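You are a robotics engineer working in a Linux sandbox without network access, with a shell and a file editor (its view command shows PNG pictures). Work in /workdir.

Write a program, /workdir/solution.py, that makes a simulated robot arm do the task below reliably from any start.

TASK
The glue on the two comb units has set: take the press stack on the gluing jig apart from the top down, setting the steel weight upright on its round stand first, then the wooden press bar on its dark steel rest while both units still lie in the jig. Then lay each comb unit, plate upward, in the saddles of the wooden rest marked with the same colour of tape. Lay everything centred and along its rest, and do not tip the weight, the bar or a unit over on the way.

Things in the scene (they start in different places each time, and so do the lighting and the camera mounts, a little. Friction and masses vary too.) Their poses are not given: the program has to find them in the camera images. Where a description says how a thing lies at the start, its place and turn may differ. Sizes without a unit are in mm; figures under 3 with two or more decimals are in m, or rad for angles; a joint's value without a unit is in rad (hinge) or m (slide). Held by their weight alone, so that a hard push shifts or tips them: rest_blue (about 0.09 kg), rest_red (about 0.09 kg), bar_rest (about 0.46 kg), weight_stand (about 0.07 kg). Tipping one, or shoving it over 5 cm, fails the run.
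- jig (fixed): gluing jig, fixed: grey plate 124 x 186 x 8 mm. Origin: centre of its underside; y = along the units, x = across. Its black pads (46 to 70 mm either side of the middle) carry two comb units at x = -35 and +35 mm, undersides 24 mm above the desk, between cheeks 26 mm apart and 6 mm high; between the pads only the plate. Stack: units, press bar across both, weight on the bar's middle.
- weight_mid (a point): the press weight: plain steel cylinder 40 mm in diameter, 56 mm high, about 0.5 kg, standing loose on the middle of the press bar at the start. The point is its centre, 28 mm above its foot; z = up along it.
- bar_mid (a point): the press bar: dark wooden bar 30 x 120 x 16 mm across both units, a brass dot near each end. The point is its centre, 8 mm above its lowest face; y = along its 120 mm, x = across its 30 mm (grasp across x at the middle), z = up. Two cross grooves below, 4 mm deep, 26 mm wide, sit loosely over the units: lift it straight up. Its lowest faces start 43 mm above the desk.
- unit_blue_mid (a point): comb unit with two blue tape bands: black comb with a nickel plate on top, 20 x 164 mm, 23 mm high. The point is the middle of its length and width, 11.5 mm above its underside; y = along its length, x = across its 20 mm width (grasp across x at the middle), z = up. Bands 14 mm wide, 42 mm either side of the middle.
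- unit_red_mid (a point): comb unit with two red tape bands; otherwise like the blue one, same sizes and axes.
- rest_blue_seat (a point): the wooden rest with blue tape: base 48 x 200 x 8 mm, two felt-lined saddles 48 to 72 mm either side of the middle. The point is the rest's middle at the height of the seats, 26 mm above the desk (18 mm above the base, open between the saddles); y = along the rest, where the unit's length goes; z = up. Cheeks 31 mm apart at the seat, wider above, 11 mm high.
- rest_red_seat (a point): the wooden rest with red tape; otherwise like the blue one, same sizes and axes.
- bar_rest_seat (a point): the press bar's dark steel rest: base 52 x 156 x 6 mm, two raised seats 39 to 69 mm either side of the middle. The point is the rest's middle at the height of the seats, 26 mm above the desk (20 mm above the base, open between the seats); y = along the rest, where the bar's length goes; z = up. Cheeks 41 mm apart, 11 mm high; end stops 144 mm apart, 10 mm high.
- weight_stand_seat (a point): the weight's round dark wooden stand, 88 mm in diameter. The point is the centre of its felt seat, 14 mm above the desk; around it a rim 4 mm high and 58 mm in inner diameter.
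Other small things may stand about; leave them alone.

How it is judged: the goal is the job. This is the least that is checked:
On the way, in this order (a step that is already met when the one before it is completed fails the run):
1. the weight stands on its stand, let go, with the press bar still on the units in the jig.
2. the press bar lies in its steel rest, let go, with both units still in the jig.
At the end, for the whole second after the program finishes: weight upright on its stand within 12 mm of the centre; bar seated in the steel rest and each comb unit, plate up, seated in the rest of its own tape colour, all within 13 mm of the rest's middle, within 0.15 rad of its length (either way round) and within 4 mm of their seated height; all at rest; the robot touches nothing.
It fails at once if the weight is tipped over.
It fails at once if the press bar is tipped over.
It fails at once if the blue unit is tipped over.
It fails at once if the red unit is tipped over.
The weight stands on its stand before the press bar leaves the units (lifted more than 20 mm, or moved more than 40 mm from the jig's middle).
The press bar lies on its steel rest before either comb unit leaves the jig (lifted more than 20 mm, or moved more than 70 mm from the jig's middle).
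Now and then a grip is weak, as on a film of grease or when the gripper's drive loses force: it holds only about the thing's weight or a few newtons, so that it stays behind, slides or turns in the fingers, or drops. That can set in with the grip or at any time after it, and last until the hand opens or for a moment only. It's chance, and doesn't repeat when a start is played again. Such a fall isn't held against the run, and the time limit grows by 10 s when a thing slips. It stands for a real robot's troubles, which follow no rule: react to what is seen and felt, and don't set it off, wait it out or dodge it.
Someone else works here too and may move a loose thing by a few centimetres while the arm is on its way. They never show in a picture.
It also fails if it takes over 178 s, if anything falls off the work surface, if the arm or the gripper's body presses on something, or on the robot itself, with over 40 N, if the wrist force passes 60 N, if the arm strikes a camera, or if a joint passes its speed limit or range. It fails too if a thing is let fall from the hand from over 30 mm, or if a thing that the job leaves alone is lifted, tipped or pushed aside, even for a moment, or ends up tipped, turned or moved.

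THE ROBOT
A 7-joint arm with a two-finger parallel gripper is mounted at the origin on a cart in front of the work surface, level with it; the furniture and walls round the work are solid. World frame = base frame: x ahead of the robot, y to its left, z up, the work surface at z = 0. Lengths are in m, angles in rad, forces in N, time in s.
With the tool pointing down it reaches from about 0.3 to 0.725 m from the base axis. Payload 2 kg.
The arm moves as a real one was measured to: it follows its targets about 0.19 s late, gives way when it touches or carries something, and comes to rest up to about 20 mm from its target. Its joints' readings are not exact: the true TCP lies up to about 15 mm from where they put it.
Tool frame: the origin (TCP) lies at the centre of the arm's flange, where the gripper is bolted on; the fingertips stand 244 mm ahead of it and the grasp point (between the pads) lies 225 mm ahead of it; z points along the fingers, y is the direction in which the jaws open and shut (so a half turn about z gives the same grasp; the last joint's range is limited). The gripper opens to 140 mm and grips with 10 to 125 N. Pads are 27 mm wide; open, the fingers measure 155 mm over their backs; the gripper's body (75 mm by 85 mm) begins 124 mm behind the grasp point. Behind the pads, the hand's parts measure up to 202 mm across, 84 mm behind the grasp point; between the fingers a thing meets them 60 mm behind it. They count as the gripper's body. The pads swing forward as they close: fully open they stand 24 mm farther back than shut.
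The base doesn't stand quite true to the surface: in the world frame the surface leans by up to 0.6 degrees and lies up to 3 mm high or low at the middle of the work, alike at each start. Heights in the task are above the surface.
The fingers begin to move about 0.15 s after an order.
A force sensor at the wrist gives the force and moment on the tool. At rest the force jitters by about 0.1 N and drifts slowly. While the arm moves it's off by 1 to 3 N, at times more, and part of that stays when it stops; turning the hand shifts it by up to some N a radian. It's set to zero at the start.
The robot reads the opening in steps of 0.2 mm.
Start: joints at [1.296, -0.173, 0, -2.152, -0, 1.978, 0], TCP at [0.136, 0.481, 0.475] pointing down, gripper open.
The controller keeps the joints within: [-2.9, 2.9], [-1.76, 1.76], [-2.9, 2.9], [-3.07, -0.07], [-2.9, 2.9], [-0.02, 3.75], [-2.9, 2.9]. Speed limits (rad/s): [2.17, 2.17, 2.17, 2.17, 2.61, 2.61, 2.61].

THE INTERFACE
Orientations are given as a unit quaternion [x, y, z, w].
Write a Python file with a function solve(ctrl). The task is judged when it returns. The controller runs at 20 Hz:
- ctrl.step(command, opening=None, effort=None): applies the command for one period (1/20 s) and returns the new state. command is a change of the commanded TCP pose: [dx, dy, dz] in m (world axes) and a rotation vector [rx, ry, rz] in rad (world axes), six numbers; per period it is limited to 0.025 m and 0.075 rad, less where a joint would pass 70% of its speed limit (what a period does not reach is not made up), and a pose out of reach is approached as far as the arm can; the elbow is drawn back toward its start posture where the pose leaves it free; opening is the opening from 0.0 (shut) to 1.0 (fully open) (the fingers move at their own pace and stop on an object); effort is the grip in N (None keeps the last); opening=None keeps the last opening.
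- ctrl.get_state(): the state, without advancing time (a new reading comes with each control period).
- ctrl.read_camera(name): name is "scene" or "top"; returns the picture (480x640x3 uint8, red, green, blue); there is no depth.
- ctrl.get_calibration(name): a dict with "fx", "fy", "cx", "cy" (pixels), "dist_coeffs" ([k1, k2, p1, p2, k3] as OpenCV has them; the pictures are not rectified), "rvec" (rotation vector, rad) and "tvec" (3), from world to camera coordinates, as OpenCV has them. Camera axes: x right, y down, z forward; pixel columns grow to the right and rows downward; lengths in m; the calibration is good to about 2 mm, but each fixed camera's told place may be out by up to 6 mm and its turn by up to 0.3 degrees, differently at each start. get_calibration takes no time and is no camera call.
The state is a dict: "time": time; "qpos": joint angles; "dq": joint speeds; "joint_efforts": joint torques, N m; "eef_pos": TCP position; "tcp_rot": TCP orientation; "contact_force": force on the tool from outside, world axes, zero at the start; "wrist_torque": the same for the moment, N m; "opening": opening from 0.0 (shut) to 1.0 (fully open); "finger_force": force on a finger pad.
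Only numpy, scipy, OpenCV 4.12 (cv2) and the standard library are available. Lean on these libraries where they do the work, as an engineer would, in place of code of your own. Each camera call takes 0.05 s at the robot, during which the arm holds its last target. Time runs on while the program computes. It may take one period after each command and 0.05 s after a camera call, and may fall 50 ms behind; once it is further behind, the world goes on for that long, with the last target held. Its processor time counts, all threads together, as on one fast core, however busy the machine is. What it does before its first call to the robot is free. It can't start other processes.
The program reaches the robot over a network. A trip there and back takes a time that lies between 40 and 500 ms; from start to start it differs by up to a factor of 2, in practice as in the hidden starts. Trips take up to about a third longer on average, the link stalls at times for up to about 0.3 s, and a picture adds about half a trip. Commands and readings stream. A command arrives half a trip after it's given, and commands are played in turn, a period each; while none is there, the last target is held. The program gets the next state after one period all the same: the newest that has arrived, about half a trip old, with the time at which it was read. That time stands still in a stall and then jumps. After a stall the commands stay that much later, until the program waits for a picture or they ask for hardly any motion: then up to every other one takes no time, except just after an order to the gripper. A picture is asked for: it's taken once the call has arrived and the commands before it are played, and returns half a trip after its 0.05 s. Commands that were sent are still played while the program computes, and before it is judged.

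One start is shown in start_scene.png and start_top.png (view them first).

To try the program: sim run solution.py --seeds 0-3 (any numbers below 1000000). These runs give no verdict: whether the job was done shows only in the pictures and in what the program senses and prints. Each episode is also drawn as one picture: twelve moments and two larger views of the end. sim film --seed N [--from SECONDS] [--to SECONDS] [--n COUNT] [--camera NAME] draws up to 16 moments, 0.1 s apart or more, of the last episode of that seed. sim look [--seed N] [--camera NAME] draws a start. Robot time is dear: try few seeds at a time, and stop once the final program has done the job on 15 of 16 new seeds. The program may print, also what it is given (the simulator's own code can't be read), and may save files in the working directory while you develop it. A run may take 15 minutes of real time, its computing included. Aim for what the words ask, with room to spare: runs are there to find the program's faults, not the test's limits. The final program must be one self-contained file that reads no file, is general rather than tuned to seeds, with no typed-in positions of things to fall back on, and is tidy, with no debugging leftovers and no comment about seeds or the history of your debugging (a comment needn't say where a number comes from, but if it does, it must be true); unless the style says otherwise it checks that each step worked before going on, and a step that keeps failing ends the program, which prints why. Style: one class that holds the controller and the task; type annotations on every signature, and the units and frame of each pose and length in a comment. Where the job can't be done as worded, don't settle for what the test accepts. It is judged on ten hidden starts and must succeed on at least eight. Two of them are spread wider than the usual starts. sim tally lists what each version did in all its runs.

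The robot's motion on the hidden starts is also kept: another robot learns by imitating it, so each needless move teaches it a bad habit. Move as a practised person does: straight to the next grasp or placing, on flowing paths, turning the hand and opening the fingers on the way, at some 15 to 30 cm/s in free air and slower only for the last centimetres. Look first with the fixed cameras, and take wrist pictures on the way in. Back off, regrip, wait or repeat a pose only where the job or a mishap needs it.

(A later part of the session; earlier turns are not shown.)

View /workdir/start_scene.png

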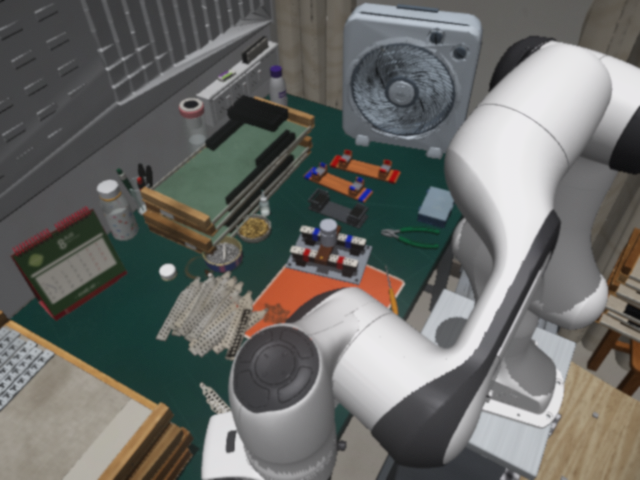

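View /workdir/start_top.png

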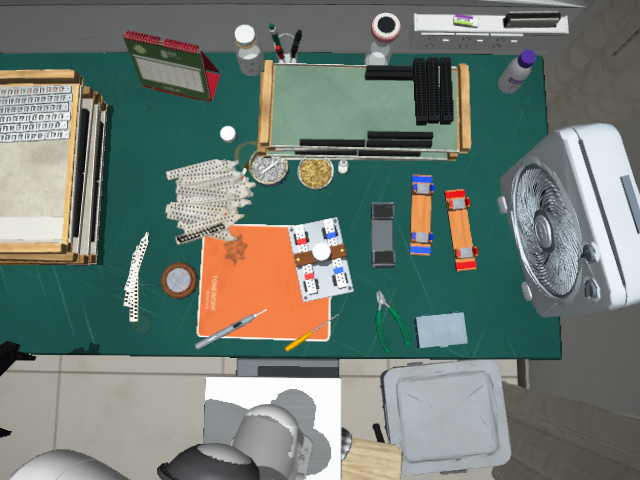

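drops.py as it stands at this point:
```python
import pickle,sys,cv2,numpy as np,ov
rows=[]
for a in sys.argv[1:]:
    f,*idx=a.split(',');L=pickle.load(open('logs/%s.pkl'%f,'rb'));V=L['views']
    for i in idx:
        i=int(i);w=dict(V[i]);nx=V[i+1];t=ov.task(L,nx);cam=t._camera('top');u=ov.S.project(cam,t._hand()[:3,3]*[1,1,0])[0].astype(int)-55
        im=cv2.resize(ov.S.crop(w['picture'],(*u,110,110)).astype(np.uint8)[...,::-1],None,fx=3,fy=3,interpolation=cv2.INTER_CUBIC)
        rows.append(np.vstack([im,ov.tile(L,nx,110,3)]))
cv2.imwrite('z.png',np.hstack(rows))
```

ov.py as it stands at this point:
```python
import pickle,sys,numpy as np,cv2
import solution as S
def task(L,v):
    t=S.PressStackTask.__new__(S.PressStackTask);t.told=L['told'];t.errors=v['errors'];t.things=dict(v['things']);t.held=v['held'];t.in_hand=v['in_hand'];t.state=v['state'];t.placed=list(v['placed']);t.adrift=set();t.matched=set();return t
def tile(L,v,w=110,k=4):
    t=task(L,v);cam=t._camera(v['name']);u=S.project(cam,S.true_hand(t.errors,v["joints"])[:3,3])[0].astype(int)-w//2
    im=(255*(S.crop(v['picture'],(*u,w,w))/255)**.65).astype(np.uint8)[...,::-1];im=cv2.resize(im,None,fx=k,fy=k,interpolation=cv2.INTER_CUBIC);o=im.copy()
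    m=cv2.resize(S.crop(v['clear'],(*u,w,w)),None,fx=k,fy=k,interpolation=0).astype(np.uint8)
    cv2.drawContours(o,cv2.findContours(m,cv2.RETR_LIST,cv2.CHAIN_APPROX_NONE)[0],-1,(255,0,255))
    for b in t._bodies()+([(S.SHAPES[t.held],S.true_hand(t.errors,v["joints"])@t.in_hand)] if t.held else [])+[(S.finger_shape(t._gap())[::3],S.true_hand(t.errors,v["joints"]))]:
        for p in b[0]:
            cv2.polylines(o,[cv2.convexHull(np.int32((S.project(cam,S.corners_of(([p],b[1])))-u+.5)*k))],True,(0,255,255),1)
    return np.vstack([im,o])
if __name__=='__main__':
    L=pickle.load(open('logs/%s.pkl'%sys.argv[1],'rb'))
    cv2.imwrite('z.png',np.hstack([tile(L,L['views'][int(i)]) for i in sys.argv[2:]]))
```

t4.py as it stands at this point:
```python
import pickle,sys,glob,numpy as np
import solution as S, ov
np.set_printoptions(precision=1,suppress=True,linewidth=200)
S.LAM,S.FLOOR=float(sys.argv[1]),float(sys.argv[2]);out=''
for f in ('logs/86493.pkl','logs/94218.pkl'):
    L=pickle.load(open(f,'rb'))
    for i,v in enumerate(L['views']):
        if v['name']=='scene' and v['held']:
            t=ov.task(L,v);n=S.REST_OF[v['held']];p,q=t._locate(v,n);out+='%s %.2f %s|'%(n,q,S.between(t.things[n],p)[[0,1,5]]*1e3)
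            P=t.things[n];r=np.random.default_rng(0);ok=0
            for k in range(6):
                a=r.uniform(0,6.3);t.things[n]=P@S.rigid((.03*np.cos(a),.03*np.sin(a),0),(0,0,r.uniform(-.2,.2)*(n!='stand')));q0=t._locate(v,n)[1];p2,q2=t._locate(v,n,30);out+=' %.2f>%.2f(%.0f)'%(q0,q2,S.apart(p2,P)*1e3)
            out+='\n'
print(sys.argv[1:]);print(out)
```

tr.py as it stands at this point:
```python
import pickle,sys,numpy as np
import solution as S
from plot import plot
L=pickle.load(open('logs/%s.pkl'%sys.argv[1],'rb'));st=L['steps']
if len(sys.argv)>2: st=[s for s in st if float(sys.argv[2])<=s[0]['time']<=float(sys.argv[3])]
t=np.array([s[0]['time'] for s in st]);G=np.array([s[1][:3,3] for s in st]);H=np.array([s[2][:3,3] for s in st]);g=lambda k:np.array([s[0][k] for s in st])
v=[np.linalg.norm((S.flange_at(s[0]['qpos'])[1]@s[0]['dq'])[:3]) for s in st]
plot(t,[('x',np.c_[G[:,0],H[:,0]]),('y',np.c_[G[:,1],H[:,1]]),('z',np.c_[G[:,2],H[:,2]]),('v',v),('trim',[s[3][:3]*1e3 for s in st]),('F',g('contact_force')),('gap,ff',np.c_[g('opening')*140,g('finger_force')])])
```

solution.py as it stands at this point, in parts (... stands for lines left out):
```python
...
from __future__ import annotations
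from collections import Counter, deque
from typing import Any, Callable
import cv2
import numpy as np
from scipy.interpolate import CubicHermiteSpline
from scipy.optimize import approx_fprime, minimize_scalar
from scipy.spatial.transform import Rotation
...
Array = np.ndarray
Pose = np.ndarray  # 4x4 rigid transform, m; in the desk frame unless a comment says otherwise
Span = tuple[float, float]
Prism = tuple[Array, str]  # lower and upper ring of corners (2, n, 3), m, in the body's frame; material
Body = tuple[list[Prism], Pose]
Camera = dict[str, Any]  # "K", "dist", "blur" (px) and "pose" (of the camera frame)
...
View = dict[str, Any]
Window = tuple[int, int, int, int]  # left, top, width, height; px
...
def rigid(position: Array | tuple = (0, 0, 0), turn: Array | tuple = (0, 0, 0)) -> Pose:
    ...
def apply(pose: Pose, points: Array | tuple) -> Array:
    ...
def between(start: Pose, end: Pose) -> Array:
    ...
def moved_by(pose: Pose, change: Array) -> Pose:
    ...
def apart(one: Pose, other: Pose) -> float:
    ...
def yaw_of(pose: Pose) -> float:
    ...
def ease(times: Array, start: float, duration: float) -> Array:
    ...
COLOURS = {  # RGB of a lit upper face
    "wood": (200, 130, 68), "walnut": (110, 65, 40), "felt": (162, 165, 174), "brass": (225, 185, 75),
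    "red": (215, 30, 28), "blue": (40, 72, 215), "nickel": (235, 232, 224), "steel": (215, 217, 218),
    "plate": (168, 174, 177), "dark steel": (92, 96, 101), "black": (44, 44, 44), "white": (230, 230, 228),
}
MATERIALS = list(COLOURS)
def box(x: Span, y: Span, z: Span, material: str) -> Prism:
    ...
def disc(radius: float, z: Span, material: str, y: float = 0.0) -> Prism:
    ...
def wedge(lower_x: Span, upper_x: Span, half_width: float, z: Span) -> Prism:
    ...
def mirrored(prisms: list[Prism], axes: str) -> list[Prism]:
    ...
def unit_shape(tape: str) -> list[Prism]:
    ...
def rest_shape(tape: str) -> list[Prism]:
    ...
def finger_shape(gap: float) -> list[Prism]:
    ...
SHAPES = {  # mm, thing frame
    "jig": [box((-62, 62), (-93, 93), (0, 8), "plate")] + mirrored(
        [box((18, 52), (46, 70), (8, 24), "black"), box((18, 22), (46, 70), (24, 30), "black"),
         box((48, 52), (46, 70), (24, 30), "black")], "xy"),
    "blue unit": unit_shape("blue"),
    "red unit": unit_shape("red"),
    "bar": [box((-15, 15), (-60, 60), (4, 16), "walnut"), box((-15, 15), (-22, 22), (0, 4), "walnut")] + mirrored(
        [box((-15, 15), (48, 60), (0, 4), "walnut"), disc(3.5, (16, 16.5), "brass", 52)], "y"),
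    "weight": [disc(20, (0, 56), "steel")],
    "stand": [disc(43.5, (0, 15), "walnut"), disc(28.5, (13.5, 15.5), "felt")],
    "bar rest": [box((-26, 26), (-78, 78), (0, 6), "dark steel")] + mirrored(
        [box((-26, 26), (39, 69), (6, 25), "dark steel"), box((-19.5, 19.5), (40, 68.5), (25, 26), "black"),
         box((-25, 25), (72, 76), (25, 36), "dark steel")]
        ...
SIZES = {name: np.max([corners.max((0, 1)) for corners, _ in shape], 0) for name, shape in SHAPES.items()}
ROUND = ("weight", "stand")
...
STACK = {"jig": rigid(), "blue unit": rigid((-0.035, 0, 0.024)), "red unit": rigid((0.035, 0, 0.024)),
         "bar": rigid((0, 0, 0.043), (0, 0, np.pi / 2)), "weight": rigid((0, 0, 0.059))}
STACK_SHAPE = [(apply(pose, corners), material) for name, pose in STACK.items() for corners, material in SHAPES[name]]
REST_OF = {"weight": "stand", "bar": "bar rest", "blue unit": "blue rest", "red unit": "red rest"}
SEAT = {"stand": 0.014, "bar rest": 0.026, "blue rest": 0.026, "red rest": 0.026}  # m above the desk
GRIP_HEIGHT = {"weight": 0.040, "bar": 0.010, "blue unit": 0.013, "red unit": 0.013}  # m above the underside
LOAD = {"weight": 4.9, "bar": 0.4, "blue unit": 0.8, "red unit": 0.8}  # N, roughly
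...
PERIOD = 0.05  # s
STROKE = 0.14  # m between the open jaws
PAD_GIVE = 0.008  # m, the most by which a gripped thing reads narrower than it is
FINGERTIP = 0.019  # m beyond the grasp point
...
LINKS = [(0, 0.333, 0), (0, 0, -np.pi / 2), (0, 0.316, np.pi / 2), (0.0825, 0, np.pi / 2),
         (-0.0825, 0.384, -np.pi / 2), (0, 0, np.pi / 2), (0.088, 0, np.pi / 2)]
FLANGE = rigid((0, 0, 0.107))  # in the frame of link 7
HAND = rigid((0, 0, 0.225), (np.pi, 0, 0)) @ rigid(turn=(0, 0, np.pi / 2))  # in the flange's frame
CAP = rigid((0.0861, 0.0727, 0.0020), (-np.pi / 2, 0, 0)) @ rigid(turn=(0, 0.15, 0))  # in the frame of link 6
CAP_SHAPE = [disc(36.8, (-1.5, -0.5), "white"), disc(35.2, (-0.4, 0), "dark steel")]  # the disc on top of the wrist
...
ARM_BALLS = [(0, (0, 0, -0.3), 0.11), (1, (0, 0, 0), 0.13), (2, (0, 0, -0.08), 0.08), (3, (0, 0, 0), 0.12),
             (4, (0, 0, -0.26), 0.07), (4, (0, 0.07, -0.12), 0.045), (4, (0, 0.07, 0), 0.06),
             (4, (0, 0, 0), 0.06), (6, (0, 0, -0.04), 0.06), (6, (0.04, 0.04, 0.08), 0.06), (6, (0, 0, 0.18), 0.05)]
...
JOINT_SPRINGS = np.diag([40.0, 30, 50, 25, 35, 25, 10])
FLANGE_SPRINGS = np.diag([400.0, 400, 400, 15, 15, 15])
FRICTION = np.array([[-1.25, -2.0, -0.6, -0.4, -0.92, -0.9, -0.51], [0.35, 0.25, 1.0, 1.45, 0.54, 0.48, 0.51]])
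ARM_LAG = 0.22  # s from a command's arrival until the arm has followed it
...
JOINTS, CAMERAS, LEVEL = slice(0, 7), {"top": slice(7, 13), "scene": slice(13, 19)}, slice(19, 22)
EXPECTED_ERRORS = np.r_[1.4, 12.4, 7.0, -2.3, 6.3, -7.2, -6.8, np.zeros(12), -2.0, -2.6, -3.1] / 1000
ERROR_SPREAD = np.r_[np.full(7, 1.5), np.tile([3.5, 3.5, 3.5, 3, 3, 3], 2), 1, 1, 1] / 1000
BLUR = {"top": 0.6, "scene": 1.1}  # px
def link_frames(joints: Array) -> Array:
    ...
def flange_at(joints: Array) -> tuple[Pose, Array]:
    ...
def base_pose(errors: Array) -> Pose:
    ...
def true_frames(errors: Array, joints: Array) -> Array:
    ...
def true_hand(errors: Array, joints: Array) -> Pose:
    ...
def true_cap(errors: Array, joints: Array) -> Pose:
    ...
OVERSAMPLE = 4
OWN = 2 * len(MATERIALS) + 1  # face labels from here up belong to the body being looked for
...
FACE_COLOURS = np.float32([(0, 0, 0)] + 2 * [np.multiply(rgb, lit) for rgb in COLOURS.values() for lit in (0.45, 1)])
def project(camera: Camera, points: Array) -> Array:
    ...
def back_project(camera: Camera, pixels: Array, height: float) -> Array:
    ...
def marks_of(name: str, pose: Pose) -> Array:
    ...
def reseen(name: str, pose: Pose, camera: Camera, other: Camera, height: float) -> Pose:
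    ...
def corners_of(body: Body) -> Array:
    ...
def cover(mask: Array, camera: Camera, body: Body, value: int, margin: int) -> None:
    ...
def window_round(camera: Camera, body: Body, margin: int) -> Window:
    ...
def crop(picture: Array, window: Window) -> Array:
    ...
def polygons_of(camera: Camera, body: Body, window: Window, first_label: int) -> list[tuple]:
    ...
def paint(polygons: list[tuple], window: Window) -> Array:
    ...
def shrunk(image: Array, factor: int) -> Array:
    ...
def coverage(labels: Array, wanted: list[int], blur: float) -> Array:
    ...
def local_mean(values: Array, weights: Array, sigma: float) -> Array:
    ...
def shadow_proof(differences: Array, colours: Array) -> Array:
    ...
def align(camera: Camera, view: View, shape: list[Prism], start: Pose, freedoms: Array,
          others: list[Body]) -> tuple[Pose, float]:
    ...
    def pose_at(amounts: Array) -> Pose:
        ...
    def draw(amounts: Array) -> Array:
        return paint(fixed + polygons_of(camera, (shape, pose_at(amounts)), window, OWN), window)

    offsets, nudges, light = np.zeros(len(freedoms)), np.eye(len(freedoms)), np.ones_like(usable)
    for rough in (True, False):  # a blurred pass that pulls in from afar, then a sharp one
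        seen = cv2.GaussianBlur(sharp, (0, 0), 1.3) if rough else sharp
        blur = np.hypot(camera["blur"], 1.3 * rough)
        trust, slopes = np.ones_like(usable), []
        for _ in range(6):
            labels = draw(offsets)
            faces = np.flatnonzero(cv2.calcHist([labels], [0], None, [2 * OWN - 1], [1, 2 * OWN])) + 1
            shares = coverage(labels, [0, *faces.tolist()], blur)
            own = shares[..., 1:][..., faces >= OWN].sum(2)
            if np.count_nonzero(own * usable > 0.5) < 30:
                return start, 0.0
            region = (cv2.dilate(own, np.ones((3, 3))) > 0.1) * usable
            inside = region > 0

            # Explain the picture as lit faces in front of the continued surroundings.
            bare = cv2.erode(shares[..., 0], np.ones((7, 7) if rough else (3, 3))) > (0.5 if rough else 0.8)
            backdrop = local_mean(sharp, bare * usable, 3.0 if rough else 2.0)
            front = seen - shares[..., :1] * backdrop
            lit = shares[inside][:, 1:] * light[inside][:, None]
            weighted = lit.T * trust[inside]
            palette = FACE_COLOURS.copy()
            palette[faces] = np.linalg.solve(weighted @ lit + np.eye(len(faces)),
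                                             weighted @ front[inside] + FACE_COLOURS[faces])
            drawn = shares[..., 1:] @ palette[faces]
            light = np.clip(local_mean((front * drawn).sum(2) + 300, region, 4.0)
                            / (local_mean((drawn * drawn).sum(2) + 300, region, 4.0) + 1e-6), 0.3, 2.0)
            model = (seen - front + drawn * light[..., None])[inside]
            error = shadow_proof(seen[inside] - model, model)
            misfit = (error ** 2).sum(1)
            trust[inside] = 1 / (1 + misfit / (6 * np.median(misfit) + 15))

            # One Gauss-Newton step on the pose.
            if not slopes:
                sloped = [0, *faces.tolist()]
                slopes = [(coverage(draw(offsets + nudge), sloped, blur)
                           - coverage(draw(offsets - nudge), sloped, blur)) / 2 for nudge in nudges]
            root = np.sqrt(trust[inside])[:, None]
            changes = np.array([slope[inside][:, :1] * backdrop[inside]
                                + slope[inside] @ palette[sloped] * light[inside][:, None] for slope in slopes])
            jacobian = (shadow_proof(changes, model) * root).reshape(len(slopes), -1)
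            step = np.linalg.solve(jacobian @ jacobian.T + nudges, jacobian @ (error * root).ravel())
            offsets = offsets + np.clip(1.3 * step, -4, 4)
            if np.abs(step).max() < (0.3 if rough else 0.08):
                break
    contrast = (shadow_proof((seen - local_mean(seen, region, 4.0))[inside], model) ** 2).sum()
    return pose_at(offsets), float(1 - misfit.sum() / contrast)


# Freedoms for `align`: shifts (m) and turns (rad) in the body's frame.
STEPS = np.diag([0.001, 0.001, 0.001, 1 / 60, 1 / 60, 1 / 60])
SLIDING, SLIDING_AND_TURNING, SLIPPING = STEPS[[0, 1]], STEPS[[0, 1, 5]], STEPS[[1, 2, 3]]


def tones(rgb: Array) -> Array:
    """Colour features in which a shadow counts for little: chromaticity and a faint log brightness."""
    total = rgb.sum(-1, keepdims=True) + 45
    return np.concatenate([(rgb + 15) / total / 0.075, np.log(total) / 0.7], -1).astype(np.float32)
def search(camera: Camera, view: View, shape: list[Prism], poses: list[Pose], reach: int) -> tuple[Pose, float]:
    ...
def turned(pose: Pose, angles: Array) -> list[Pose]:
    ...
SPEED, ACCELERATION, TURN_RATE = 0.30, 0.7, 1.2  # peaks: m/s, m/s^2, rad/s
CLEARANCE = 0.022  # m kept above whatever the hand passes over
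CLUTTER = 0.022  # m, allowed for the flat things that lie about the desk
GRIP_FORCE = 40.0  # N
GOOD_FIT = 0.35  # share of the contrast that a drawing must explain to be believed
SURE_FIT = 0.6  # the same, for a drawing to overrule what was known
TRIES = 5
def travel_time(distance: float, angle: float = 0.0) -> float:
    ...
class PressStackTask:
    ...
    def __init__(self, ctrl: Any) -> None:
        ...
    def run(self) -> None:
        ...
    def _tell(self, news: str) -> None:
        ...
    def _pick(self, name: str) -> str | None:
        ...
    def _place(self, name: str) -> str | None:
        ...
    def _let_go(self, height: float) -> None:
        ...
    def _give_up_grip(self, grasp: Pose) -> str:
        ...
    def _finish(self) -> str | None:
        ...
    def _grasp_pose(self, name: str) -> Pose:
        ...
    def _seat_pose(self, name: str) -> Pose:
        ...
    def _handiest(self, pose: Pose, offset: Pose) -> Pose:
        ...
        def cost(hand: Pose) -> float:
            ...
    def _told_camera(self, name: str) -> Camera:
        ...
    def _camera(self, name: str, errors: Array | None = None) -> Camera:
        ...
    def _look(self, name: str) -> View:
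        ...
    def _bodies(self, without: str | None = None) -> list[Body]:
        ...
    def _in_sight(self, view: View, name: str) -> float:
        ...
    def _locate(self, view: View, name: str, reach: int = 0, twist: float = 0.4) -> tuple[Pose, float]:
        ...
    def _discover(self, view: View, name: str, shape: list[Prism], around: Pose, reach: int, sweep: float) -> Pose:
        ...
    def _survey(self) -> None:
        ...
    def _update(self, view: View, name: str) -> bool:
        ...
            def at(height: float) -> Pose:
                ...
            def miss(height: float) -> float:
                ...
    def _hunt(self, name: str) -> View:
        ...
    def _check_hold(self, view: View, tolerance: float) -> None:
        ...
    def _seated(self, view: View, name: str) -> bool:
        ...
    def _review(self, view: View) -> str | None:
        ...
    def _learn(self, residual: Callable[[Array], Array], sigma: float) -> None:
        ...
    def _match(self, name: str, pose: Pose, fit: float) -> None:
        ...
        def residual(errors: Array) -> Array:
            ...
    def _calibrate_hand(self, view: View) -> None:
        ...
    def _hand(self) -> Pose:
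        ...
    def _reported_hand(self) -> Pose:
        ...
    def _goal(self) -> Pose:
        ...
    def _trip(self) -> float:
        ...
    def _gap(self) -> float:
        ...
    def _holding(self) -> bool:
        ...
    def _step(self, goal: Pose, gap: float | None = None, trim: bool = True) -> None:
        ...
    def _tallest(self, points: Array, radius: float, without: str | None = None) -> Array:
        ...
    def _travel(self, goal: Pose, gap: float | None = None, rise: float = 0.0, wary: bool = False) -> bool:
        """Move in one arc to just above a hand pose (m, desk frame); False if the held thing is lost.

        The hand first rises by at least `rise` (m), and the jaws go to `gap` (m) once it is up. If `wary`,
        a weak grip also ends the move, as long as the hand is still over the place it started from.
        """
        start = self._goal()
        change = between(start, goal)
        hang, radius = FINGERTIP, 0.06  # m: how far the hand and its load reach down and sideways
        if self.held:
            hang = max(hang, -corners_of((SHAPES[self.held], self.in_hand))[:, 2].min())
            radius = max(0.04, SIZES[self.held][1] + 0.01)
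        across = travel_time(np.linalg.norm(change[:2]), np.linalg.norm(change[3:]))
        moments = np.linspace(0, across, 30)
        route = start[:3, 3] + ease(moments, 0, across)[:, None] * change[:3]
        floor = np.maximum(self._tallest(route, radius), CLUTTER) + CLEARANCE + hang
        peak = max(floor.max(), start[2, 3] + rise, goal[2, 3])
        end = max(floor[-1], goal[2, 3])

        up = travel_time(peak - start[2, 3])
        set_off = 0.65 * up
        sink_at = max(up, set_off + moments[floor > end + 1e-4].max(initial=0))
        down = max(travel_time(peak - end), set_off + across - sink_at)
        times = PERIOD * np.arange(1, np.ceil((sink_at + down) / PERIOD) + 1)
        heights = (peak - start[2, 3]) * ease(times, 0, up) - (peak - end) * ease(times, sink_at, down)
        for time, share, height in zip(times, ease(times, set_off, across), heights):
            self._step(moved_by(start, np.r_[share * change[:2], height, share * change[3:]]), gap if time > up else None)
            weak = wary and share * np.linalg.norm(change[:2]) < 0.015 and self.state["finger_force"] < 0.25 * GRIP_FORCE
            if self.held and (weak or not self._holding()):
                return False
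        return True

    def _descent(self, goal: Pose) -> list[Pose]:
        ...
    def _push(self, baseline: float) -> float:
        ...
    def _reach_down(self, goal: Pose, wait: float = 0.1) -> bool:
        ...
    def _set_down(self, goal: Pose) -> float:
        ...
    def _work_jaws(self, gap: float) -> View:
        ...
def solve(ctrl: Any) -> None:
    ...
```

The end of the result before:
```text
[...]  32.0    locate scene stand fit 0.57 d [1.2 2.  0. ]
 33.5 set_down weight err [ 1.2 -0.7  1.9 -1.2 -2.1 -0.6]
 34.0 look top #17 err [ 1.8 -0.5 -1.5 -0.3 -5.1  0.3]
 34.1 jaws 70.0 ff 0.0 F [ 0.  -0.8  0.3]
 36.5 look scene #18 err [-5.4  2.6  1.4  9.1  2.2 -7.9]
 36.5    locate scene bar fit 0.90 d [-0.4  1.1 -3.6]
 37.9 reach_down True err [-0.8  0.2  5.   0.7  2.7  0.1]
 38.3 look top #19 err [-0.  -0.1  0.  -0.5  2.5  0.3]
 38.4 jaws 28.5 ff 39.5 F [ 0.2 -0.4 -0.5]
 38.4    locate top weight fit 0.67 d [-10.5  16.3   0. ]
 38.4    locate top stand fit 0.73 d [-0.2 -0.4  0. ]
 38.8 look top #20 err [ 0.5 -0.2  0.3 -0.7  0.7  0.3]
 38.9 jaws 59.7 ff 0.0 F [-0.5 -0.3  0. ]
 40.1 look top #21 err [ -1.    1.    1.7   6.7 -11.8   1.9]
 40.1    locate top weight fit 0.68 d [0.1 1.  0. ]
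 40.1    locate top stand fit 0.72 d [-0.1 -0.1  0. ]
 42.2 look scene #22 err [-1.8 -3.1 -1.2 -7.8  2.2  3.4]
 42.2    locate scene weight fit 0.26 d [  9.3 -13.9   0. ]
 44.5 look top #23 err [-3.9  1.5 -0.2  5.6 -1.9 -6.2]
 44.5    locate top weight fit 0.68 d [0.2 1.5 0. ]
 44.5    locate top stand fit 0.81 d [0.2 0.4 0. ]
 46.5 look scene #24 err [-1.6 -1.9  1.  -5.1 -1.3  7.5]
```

```bash
cd /workdir; python3 drops.py 15114,9,13,18 95797,5 85656,12 05580,5;  sim film --seed 8 --from 8.6 --to 10.1 --n 16 --camera scene
```

View /workdir/z.png

```text
picture: /workdir/pics/part_0_8.png
```

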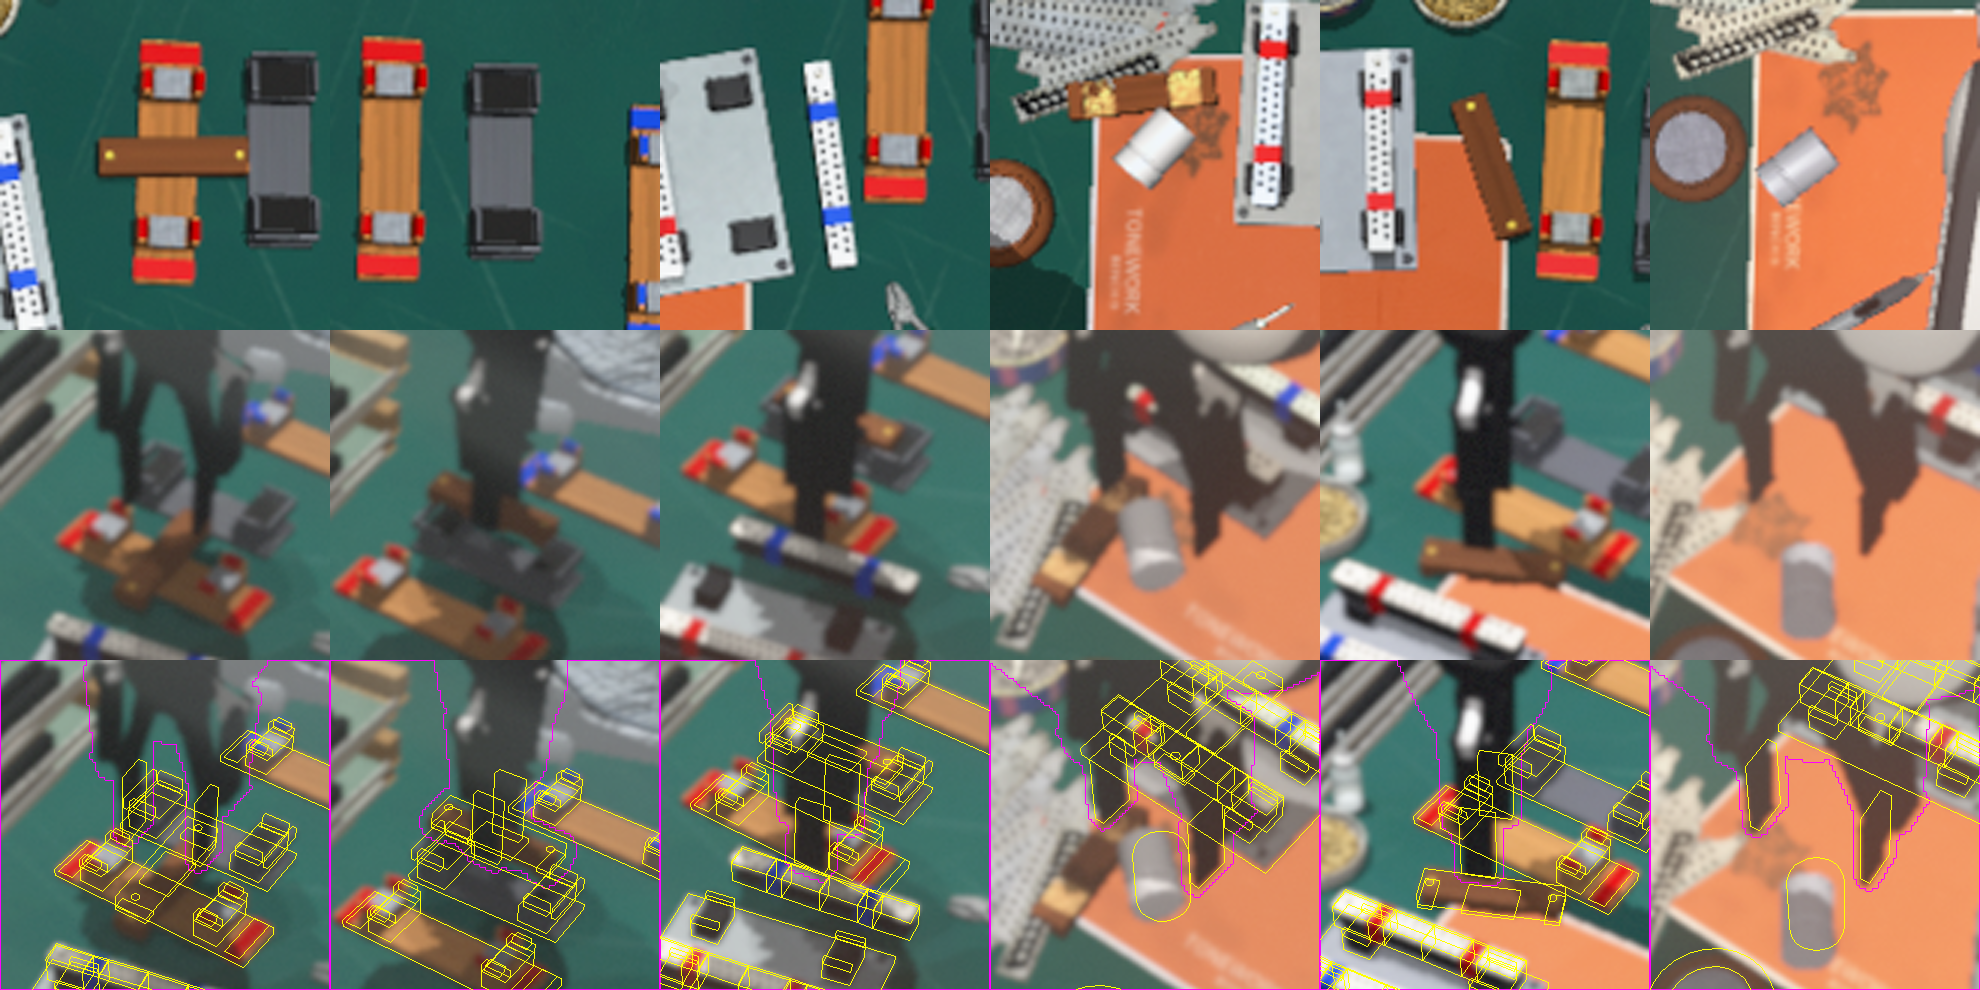

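```bash
cd /workdir; cat > dbg.py <<'E'
import pickle,sys,numpy as np,cv2
src=open('solution.py').read().replace("    contrast = (shadow","    m=np.zeros_like(seen);m[inside]=model;e=np.zeros_like(seen);e[inside]=np.abs(error)*8;DBG.append(np.hstack([seen*2,m*2,e]))\n    contrast = (shadow")
import solution as S;S.DBG=[];exec(src,S.__dict__);import ov
for a in sys.argv[1:]:
    f,i,n=a.split(',');L=pickle.load(open('logs/%s.pkl'%f,'rb'));v=L['views'][int(i)];t=ov.task(L,v);p,q=t._locate(v,n);print(q,S.between(t.things[n],p)*1e3)
w=max(d.shape[1] for d in S.DBG)
cv2.imwrite('z.png',cv2.resize(np.clip(np.vstack([np.pad(d,((0,0),(0,w-d.shape[1]),(0,0))) for d in S.DBG]),0,255).astype(np.uint8)[...,::-1],None,fx=6,fy=6,interpolation=0))
E
python3 dbg.py "15114,12,bar rest" "15114,14,bar rest" "85656,13,bar"; python3 tr.py 85656 33 39; sed -n '/^ 5[7-9]/p' logs/85656.txt
```

View /workdir/z.png

View /workdir/p.png

```text
-0.21900999546051025 [ -0.47223768  -0.20131129   0.           0.           0.
 -18.76844226]
0.13695889711380005 [ -0.62419278   0.13333694   0.           0.           0.
 -17.31420118]
0.6041311025619507 [-0.12259592 -3.89158598  0.          0.          0.         28.93215618]
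 58.2 reach_down True err [ 2.1 -0.2  5.2 -2.8 -3.5  1. ]
 59.0 look top #25 err [-1.  -0.5 -1.  -2.5  2.1 -2.1]
 59.0    learn [-0.   0.2] -> [-0.   0.2]
 59.0 jaws 49.7 ff 0.0 F [-1.3 -0.9 -0.5]
```

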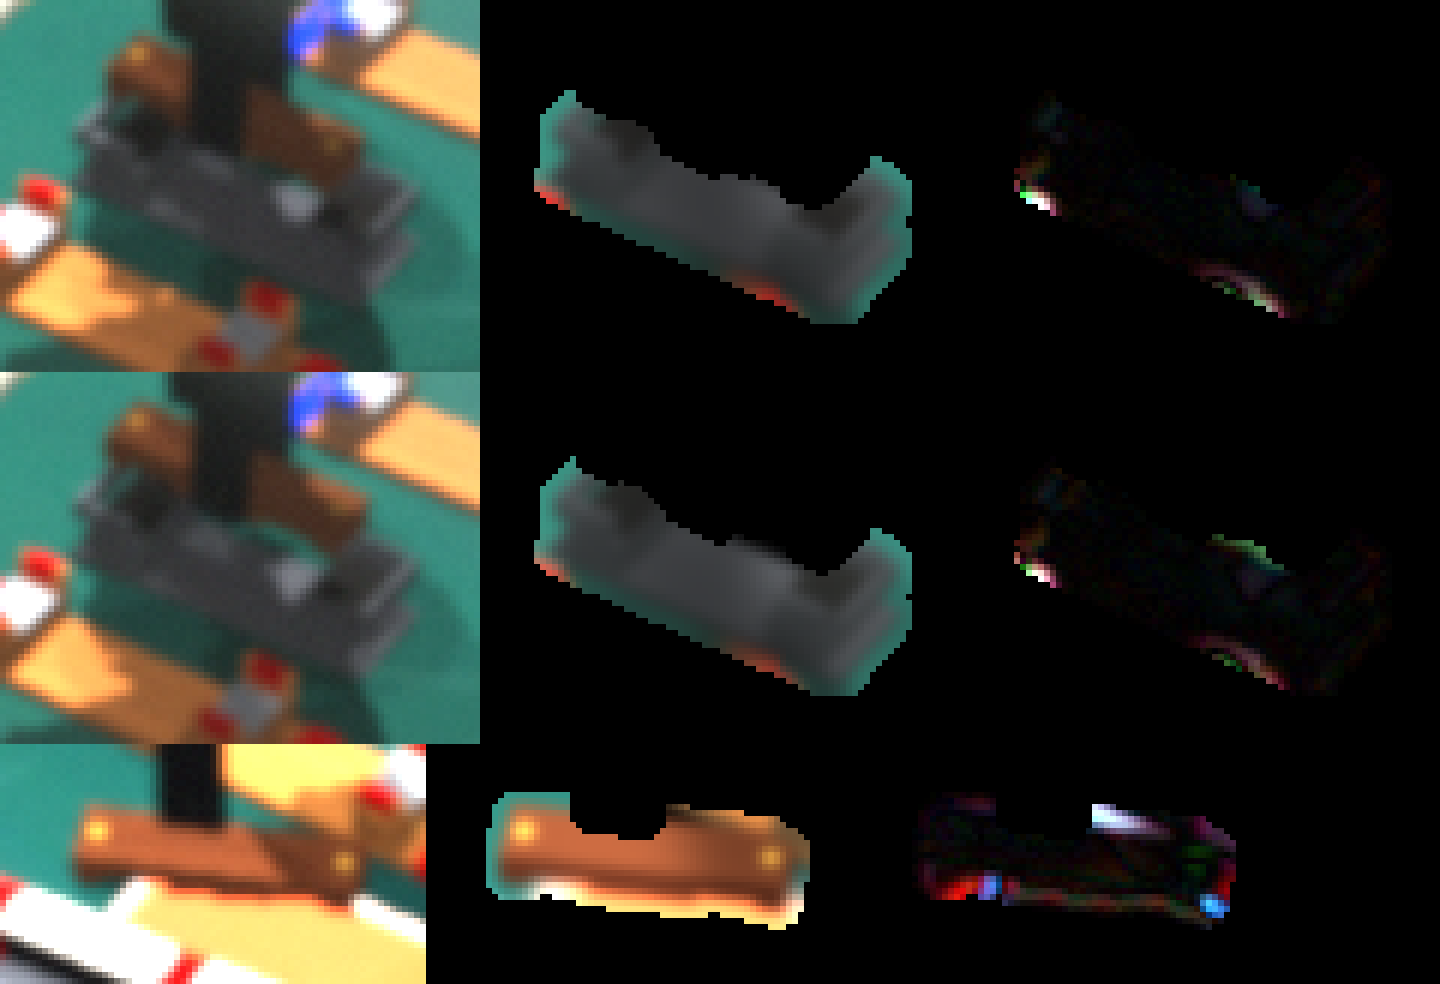

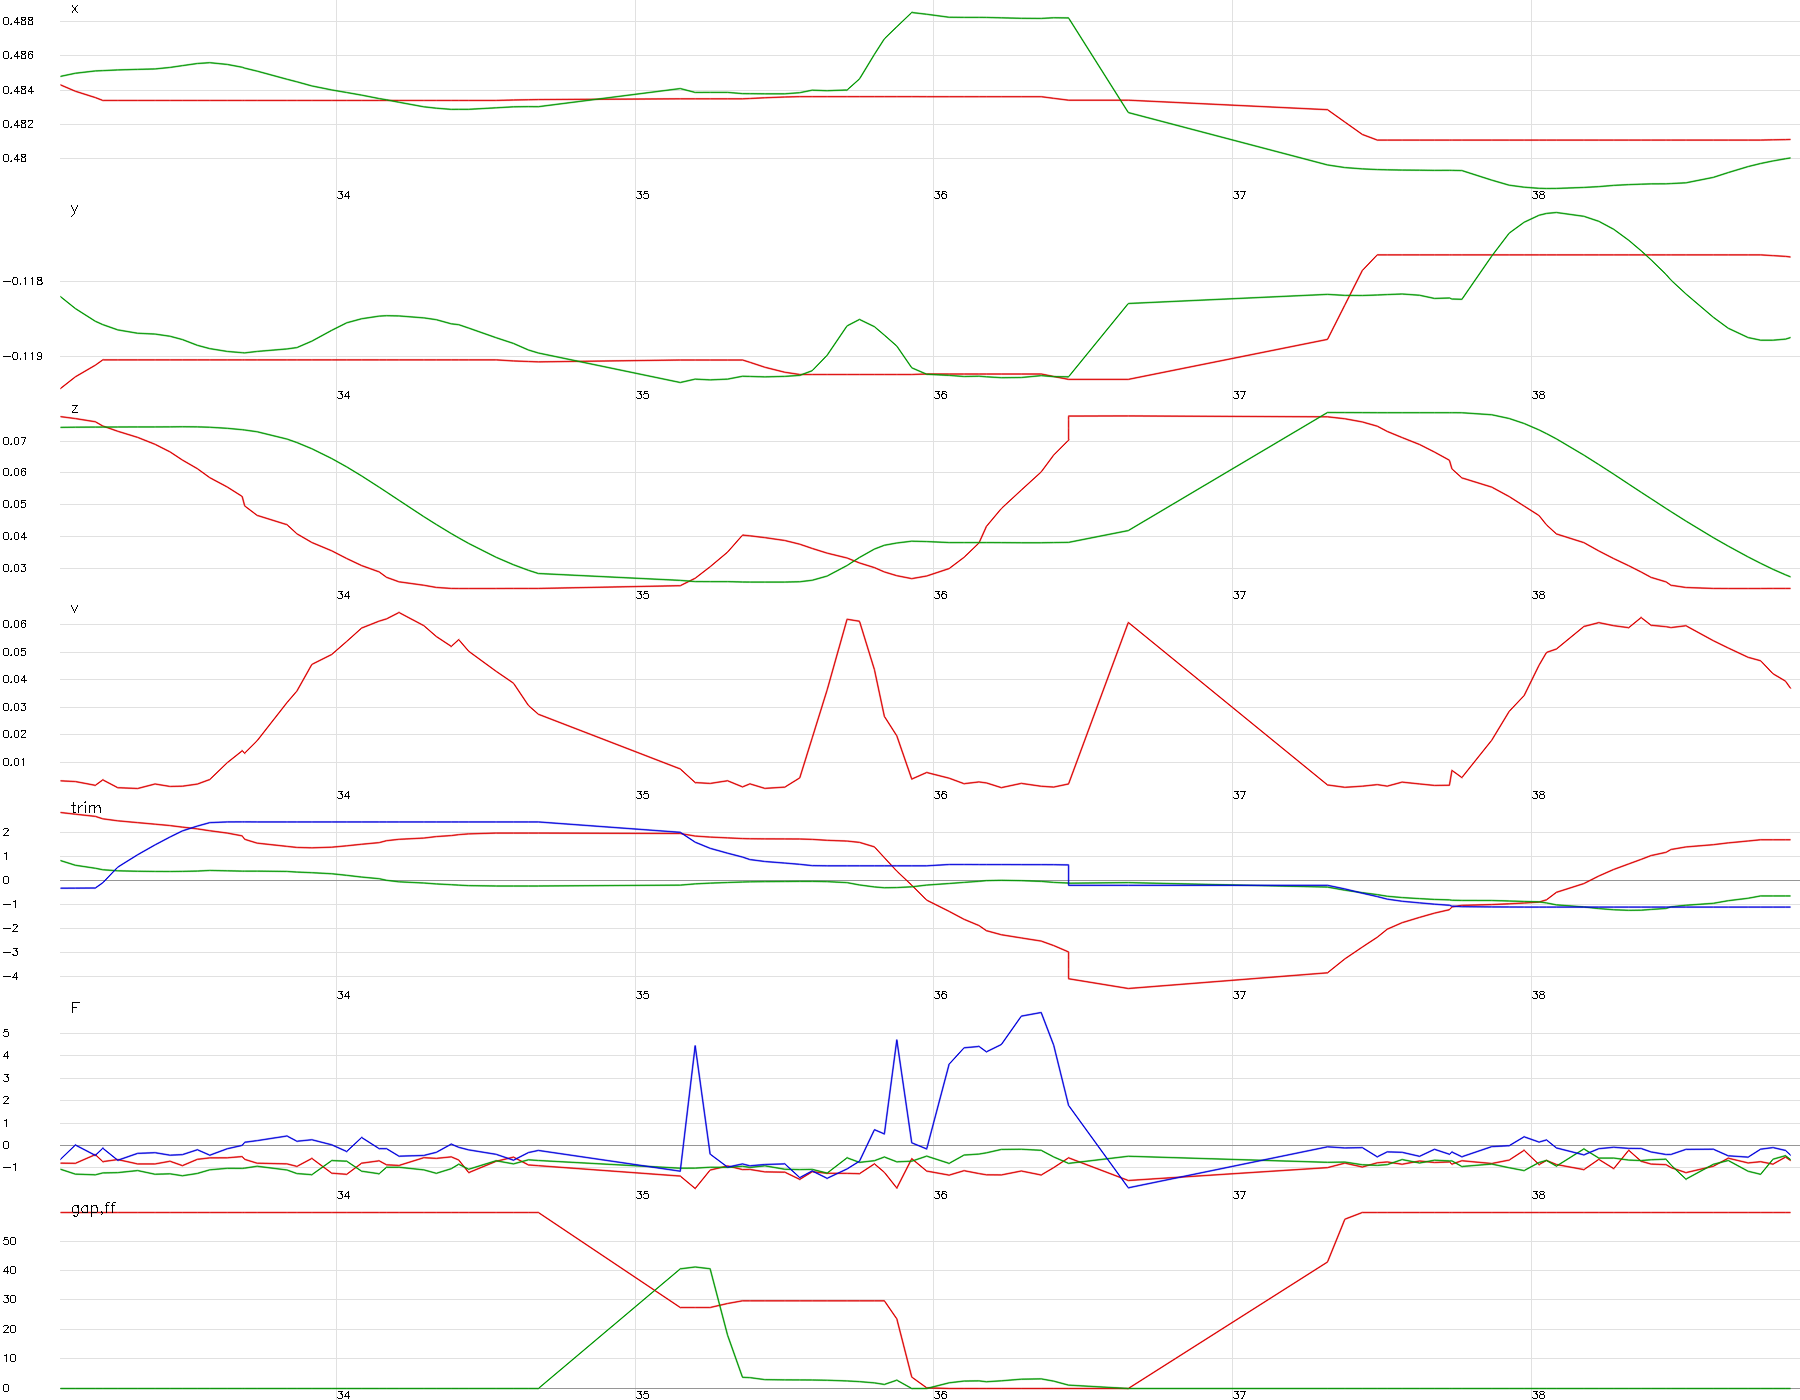

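```bash
cd /workdir; python3 - <<'E'
s=open('solution.py').read()
def rep(a,b,n=1):
    global s
    assert s.count(a)>=1,a
    s=s.replace(a,b)
def block(a,b,new):
    global s
    i=s.index(a);j=s.index(b,i);s=s[:i]+new+s[j:]
block("    contrast = (shadow","\n\n# Freedoms",'''    contrast = (shadow_proof((seen - local_mean(seen, region, 4.0))[inside], model) ** 2).sum(1)
    cap = np.percentile(contrast, 90) + 1e-3  # a few stray pixels must not decide
    return pose_at(offsets), float(1 - np.minimum(misfit, cap).sum() / (np.minimum(contrast, cap).sum() + 1e-3))
''')
block("        up = travel_time(peak","        for time, share, height",'''        # Rise, set off when nearly up, and sink step by step as the things in the way are passed.
        up = travel_time(peak - start[2, 3])
        set_off = 0.65 * up
        levels = np.r_[peak, np.maximum(np.maximum.accumulate(floor[::-1])[::-1], end)]
        sinks = []  # depth (m), start (s) and duration (s)
        for moment, depth in zip(set_off + moments, -np.diff(levels)):
            if depth > 0:
                moment = max(up, moment)  # a load is brought low at once, so that it cannot fall far
                sinks.append((depth, moment, max(travel_time(depth), 0 if self.held else set_off + across - moment)))
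        duration = max([up, set_off + across] + [moment + length for _, moment, length in sinks])
        times = PERIOD * np.arange(1, np.ceil(duration / PERIOD) + 1)
        heights = (peak - start[2, 3]) * ease(times, 0, up) - sum(depth * ease(times, *span) for depth, *span in sinks)
''')
rep('''        moments = np.linspace(0, across, 30)''','''        across *= 1.25 if self.held == "weight" else 1.0  # it would topple if it slipped out at full speed
        moments = np.linspace(0, across, 30)''')
rep("TRIES = 5","TRIES = 4")
open('solution.py','w').write(s)
E
cat > t4.py <<'E'
import pickle,sys,glob,numpy as np
import solution as S, ov
np.set_printoptions(precision=2,suppress=True,linewidth=200)
for f in (sorted(glob.glob('old/*.pkl'))+['logs/15114.pkl','logs/85656.pkl'])[int(sys.argv[1])::4]:
    L=pickle.load(open(f,'rb'));V=L['views']
    for i,v in enumerate(V):
        if v['name']=='scene' and i>2 and i+1<len(V):
            n=S.REST_OF[v['held']] if v['held'] else next((w['held'] for w in V[i+2:i+3]),None)
            if not n or n not in v['things']: continue
            t=ov.task(L,v);P,q=t._locate(v,n,30);t.things[n]=P;r=np.random.default_rng(i);bad=[];wrong=[]
            for k in range(8 if v['held'] else 3):
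                a=r.uniform(0,6.3);d=r.uniform(.012,.05) if v['held'] else .015;t.things[n]=P@S.rigid((d*np.cos(a),d*np.sin(a),0),(0,0,r.uniform(-.3,.3)*(n not in S.ROUND)*bool(v['held'])))
                p1,q1=t._locate(v,n);p2,q2=t._locate(v,n,30)
                if S.apart(p1,P)>.006:wrong.append(q1)
                if S.apart(p2,P)>.003:bad.append('%.0fmm@%.2f'%(S.apart(p2,P)*1e3,q2))
            print(f,i,n,'%.2f'%q,'maxwrong %.2f'%max(wrong+[-1]),bad)
E
export OMP_NUM_THREADS=1 OPENBLAS_NUM_THREADS=1; for i in 0 1 2 3; do python3 t4.py $i > o$i.txt & done; wait; cat o?.txt | sort -k3,4
```

```text
logs/85656.pkl 15 bar 0.65 maxwrong -1.00 []
old/91970.pkl 7 bar 0.73 maxwrong 0.51 []
logs/15114.pkl 10 bar 0.77 maxwrong 0.81 ['6mm@0.80', '7mm@0.81', '3mm@0.81']
old/92118.pkl 7 bar 0.78 maxwrong -1.00 ['3mm@0.76', '3mm@0.77']
old/91855.pkl 7 bar 0.82 maxwrong 0.68 ['4mm@0.81', '5mm@0.81', '5mm@0.80']
old/17662.pkl 7 bar 0.86 maxwrong 0.81 ['14mm@0.81', '5mm@0.84']
old/94218.pkl 7 bar 0.86 maxwrong 0.84 ['6mm@0.84', '4mm@0.86']
old/83607.pkl 7 bar 0.90 maxwrong -1.00 []
logs/15114.pkl 12 bar rest 0.62 maxwrong 0.18 ['4mm@0.60']
logs/15114.pkl 14 bar rest 0.59 maxwrong 0.20 []
logs/85656.pkl 17 bar rest 0.83 maxwrong 0.63 ['29mm@0.19', '27mm@0.52', '60mm@0.24', '33mm@0.63', '16mm@0.41', '30mm@0.20']
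old/17662.pkl 9 bar rest 0.83 maxwrong 0.64 []
old/83607.pkl 9 bar rest 0.82 maxwrong 0.24 []
old/91855.pkl 9 bar rest 0.74 maxwrong 0.50 []
old/91970.pkl 9 bar rest 0.86 maxwrong 0.34 ['38mm@0.08', '43mm@-0.19', '58mm@-0.11', '57mm@-0.23', '4mm@0.62', '41mm@-0.57', '42mm@-0.46']
old/92118.pkl 9 bar rest 0.82 maxwrong 0.45 []
old/94218.pkl 9 bar rest 0.86 maxwrong 0.57 []
logs/15114.pkl 21 blue rest 0.73 maxwrong 0.55 []
logs/85656.pkl 28 blue rest 0.84 maxwrong 0.31 []
old/17662.pkl 17 blue rest 0.87 maxwrong 0.03 []
old/83607.pkl 13 blue rest 0.86 maxwrong 0.17 []
old/91855.pkl 20 blue rest 0.81 maxwrong 0.31 []
old/91970.pkl 13 blue rest 0.75 maxwrong 0.54 []
old/92118.pkl 13 blue rest 0.85 maxwrong 0.46 []
old/94218.pkl 13 blue rest 0.83 maxwrong 0.60 []
logs/15114.pkl 19 blue unit 0.77 maxwrong 0.60 []
logs/85656.pkl 26 blue unit 0.93 maxwrong 0.35 []
old/17662.pkl 15 blue unit 0.86 maxwrong 0.38 []
old/83607.pkl 11 blue unit 0.70 maxwrong 0.44 []
old/91855.pkl 18 blue unit 0.81 maxwrong 0.54 []
old/91970.pkl 11 blue unit 0.84 maxwrong 0.29 []
old/92118.pkl 11 blue unit 0.82 maxwrong 0.22 []
old/94218.pkl 11 blue unit 0.91 maxwrong -1.00 []
logs/15114.pkl 25 red rest 0.92 maxwrong 0.03 []
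logs/85656.pkl 21 red rest 0.91 maxwrong 0.07 []
old/17662.pkl 13 red rest 0.93 maxwrong 0.39 []
old/83607.pkl 17 red rest 0.94 maxwrong 0.31 []
old/91855.pkl 13 red rest 0.84 maxwrong 0.59 []
old/91970.pkl 17 red rest 0.90 maxwrong 0.40 []
old/92118.pkl 17 red rest 0.94 maxwrong 0.38 []
old/94218.pkl 17 red rest 0.92 maxwrong 0.66 []
logs/15114.pkl 23 red unit 0.77 maxwrong -1.00 []
logs/85656.pkl 19 red unit 0.92 maxwrong -1.00 []
old/17662.pkl 11 red unit 0.86 maxwrong 0.13 []
old/83607.pkl 15 red unit 0.86 maxwrong -1.00 []
old/91855.pkl 11 red unit 0.92 maxwrong -1.00 []
old/91970.pkl 15 red unit 0.90 maxwrong -1.00 []
old/92118.pkl 15 red unit 0.85 maxwrong -1.00 []
old/94218.pkl 15 red unit 0.86 maxwrong -1.00 []
old/94218.pkl 5 stand 0.77 maxwrong 0.08 ['3mm@0.80', '3mm@0.79']
old/91855.pkl 5 stand 0.83 maxwrong 0.01 []
logs/85656.pkl 8 stand 0.85 maxwrong -0.34 []
old/83607.pkl 5 stand 0.88 maxwrong 0.70 []
old/92118.pkl 5 stand 0.88 maxwrong 0.75 []
logs/15114.pkl 5 stand 0.89 maxwrong 0.12 []
old/17662.pkl 5 stand 0.89 maxwrong 0.34 []
old/91970.pkl 5 stand 0.92 maxwrong -0.02 []
old/91855.pkl 3 weight 0.48 maxwrong 0.36 []
logs/85656.pkl 6 weight 0.83 maxwrong -1.00 []
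logs/15114.pkl 3 weight 0.87 maxwrong -1.00 ['4mm@0.69', '5mm@0.66']
old/17662.pkl 3 weight 0.93 maxwrong -1.00 []
old/83607.pkl 3 weight 0.93 maxwrong -1.00 []
old/91970.pkl 3 weight 0.95 maxwrong -1.00 []
old/92118.pkl 3 weight 0.95 maxwrong -1.00 ['5mm@0.55', '5mm@0.60']
old/94218.pkl 3 weight 0.97 maxwrong -1.00 []
```

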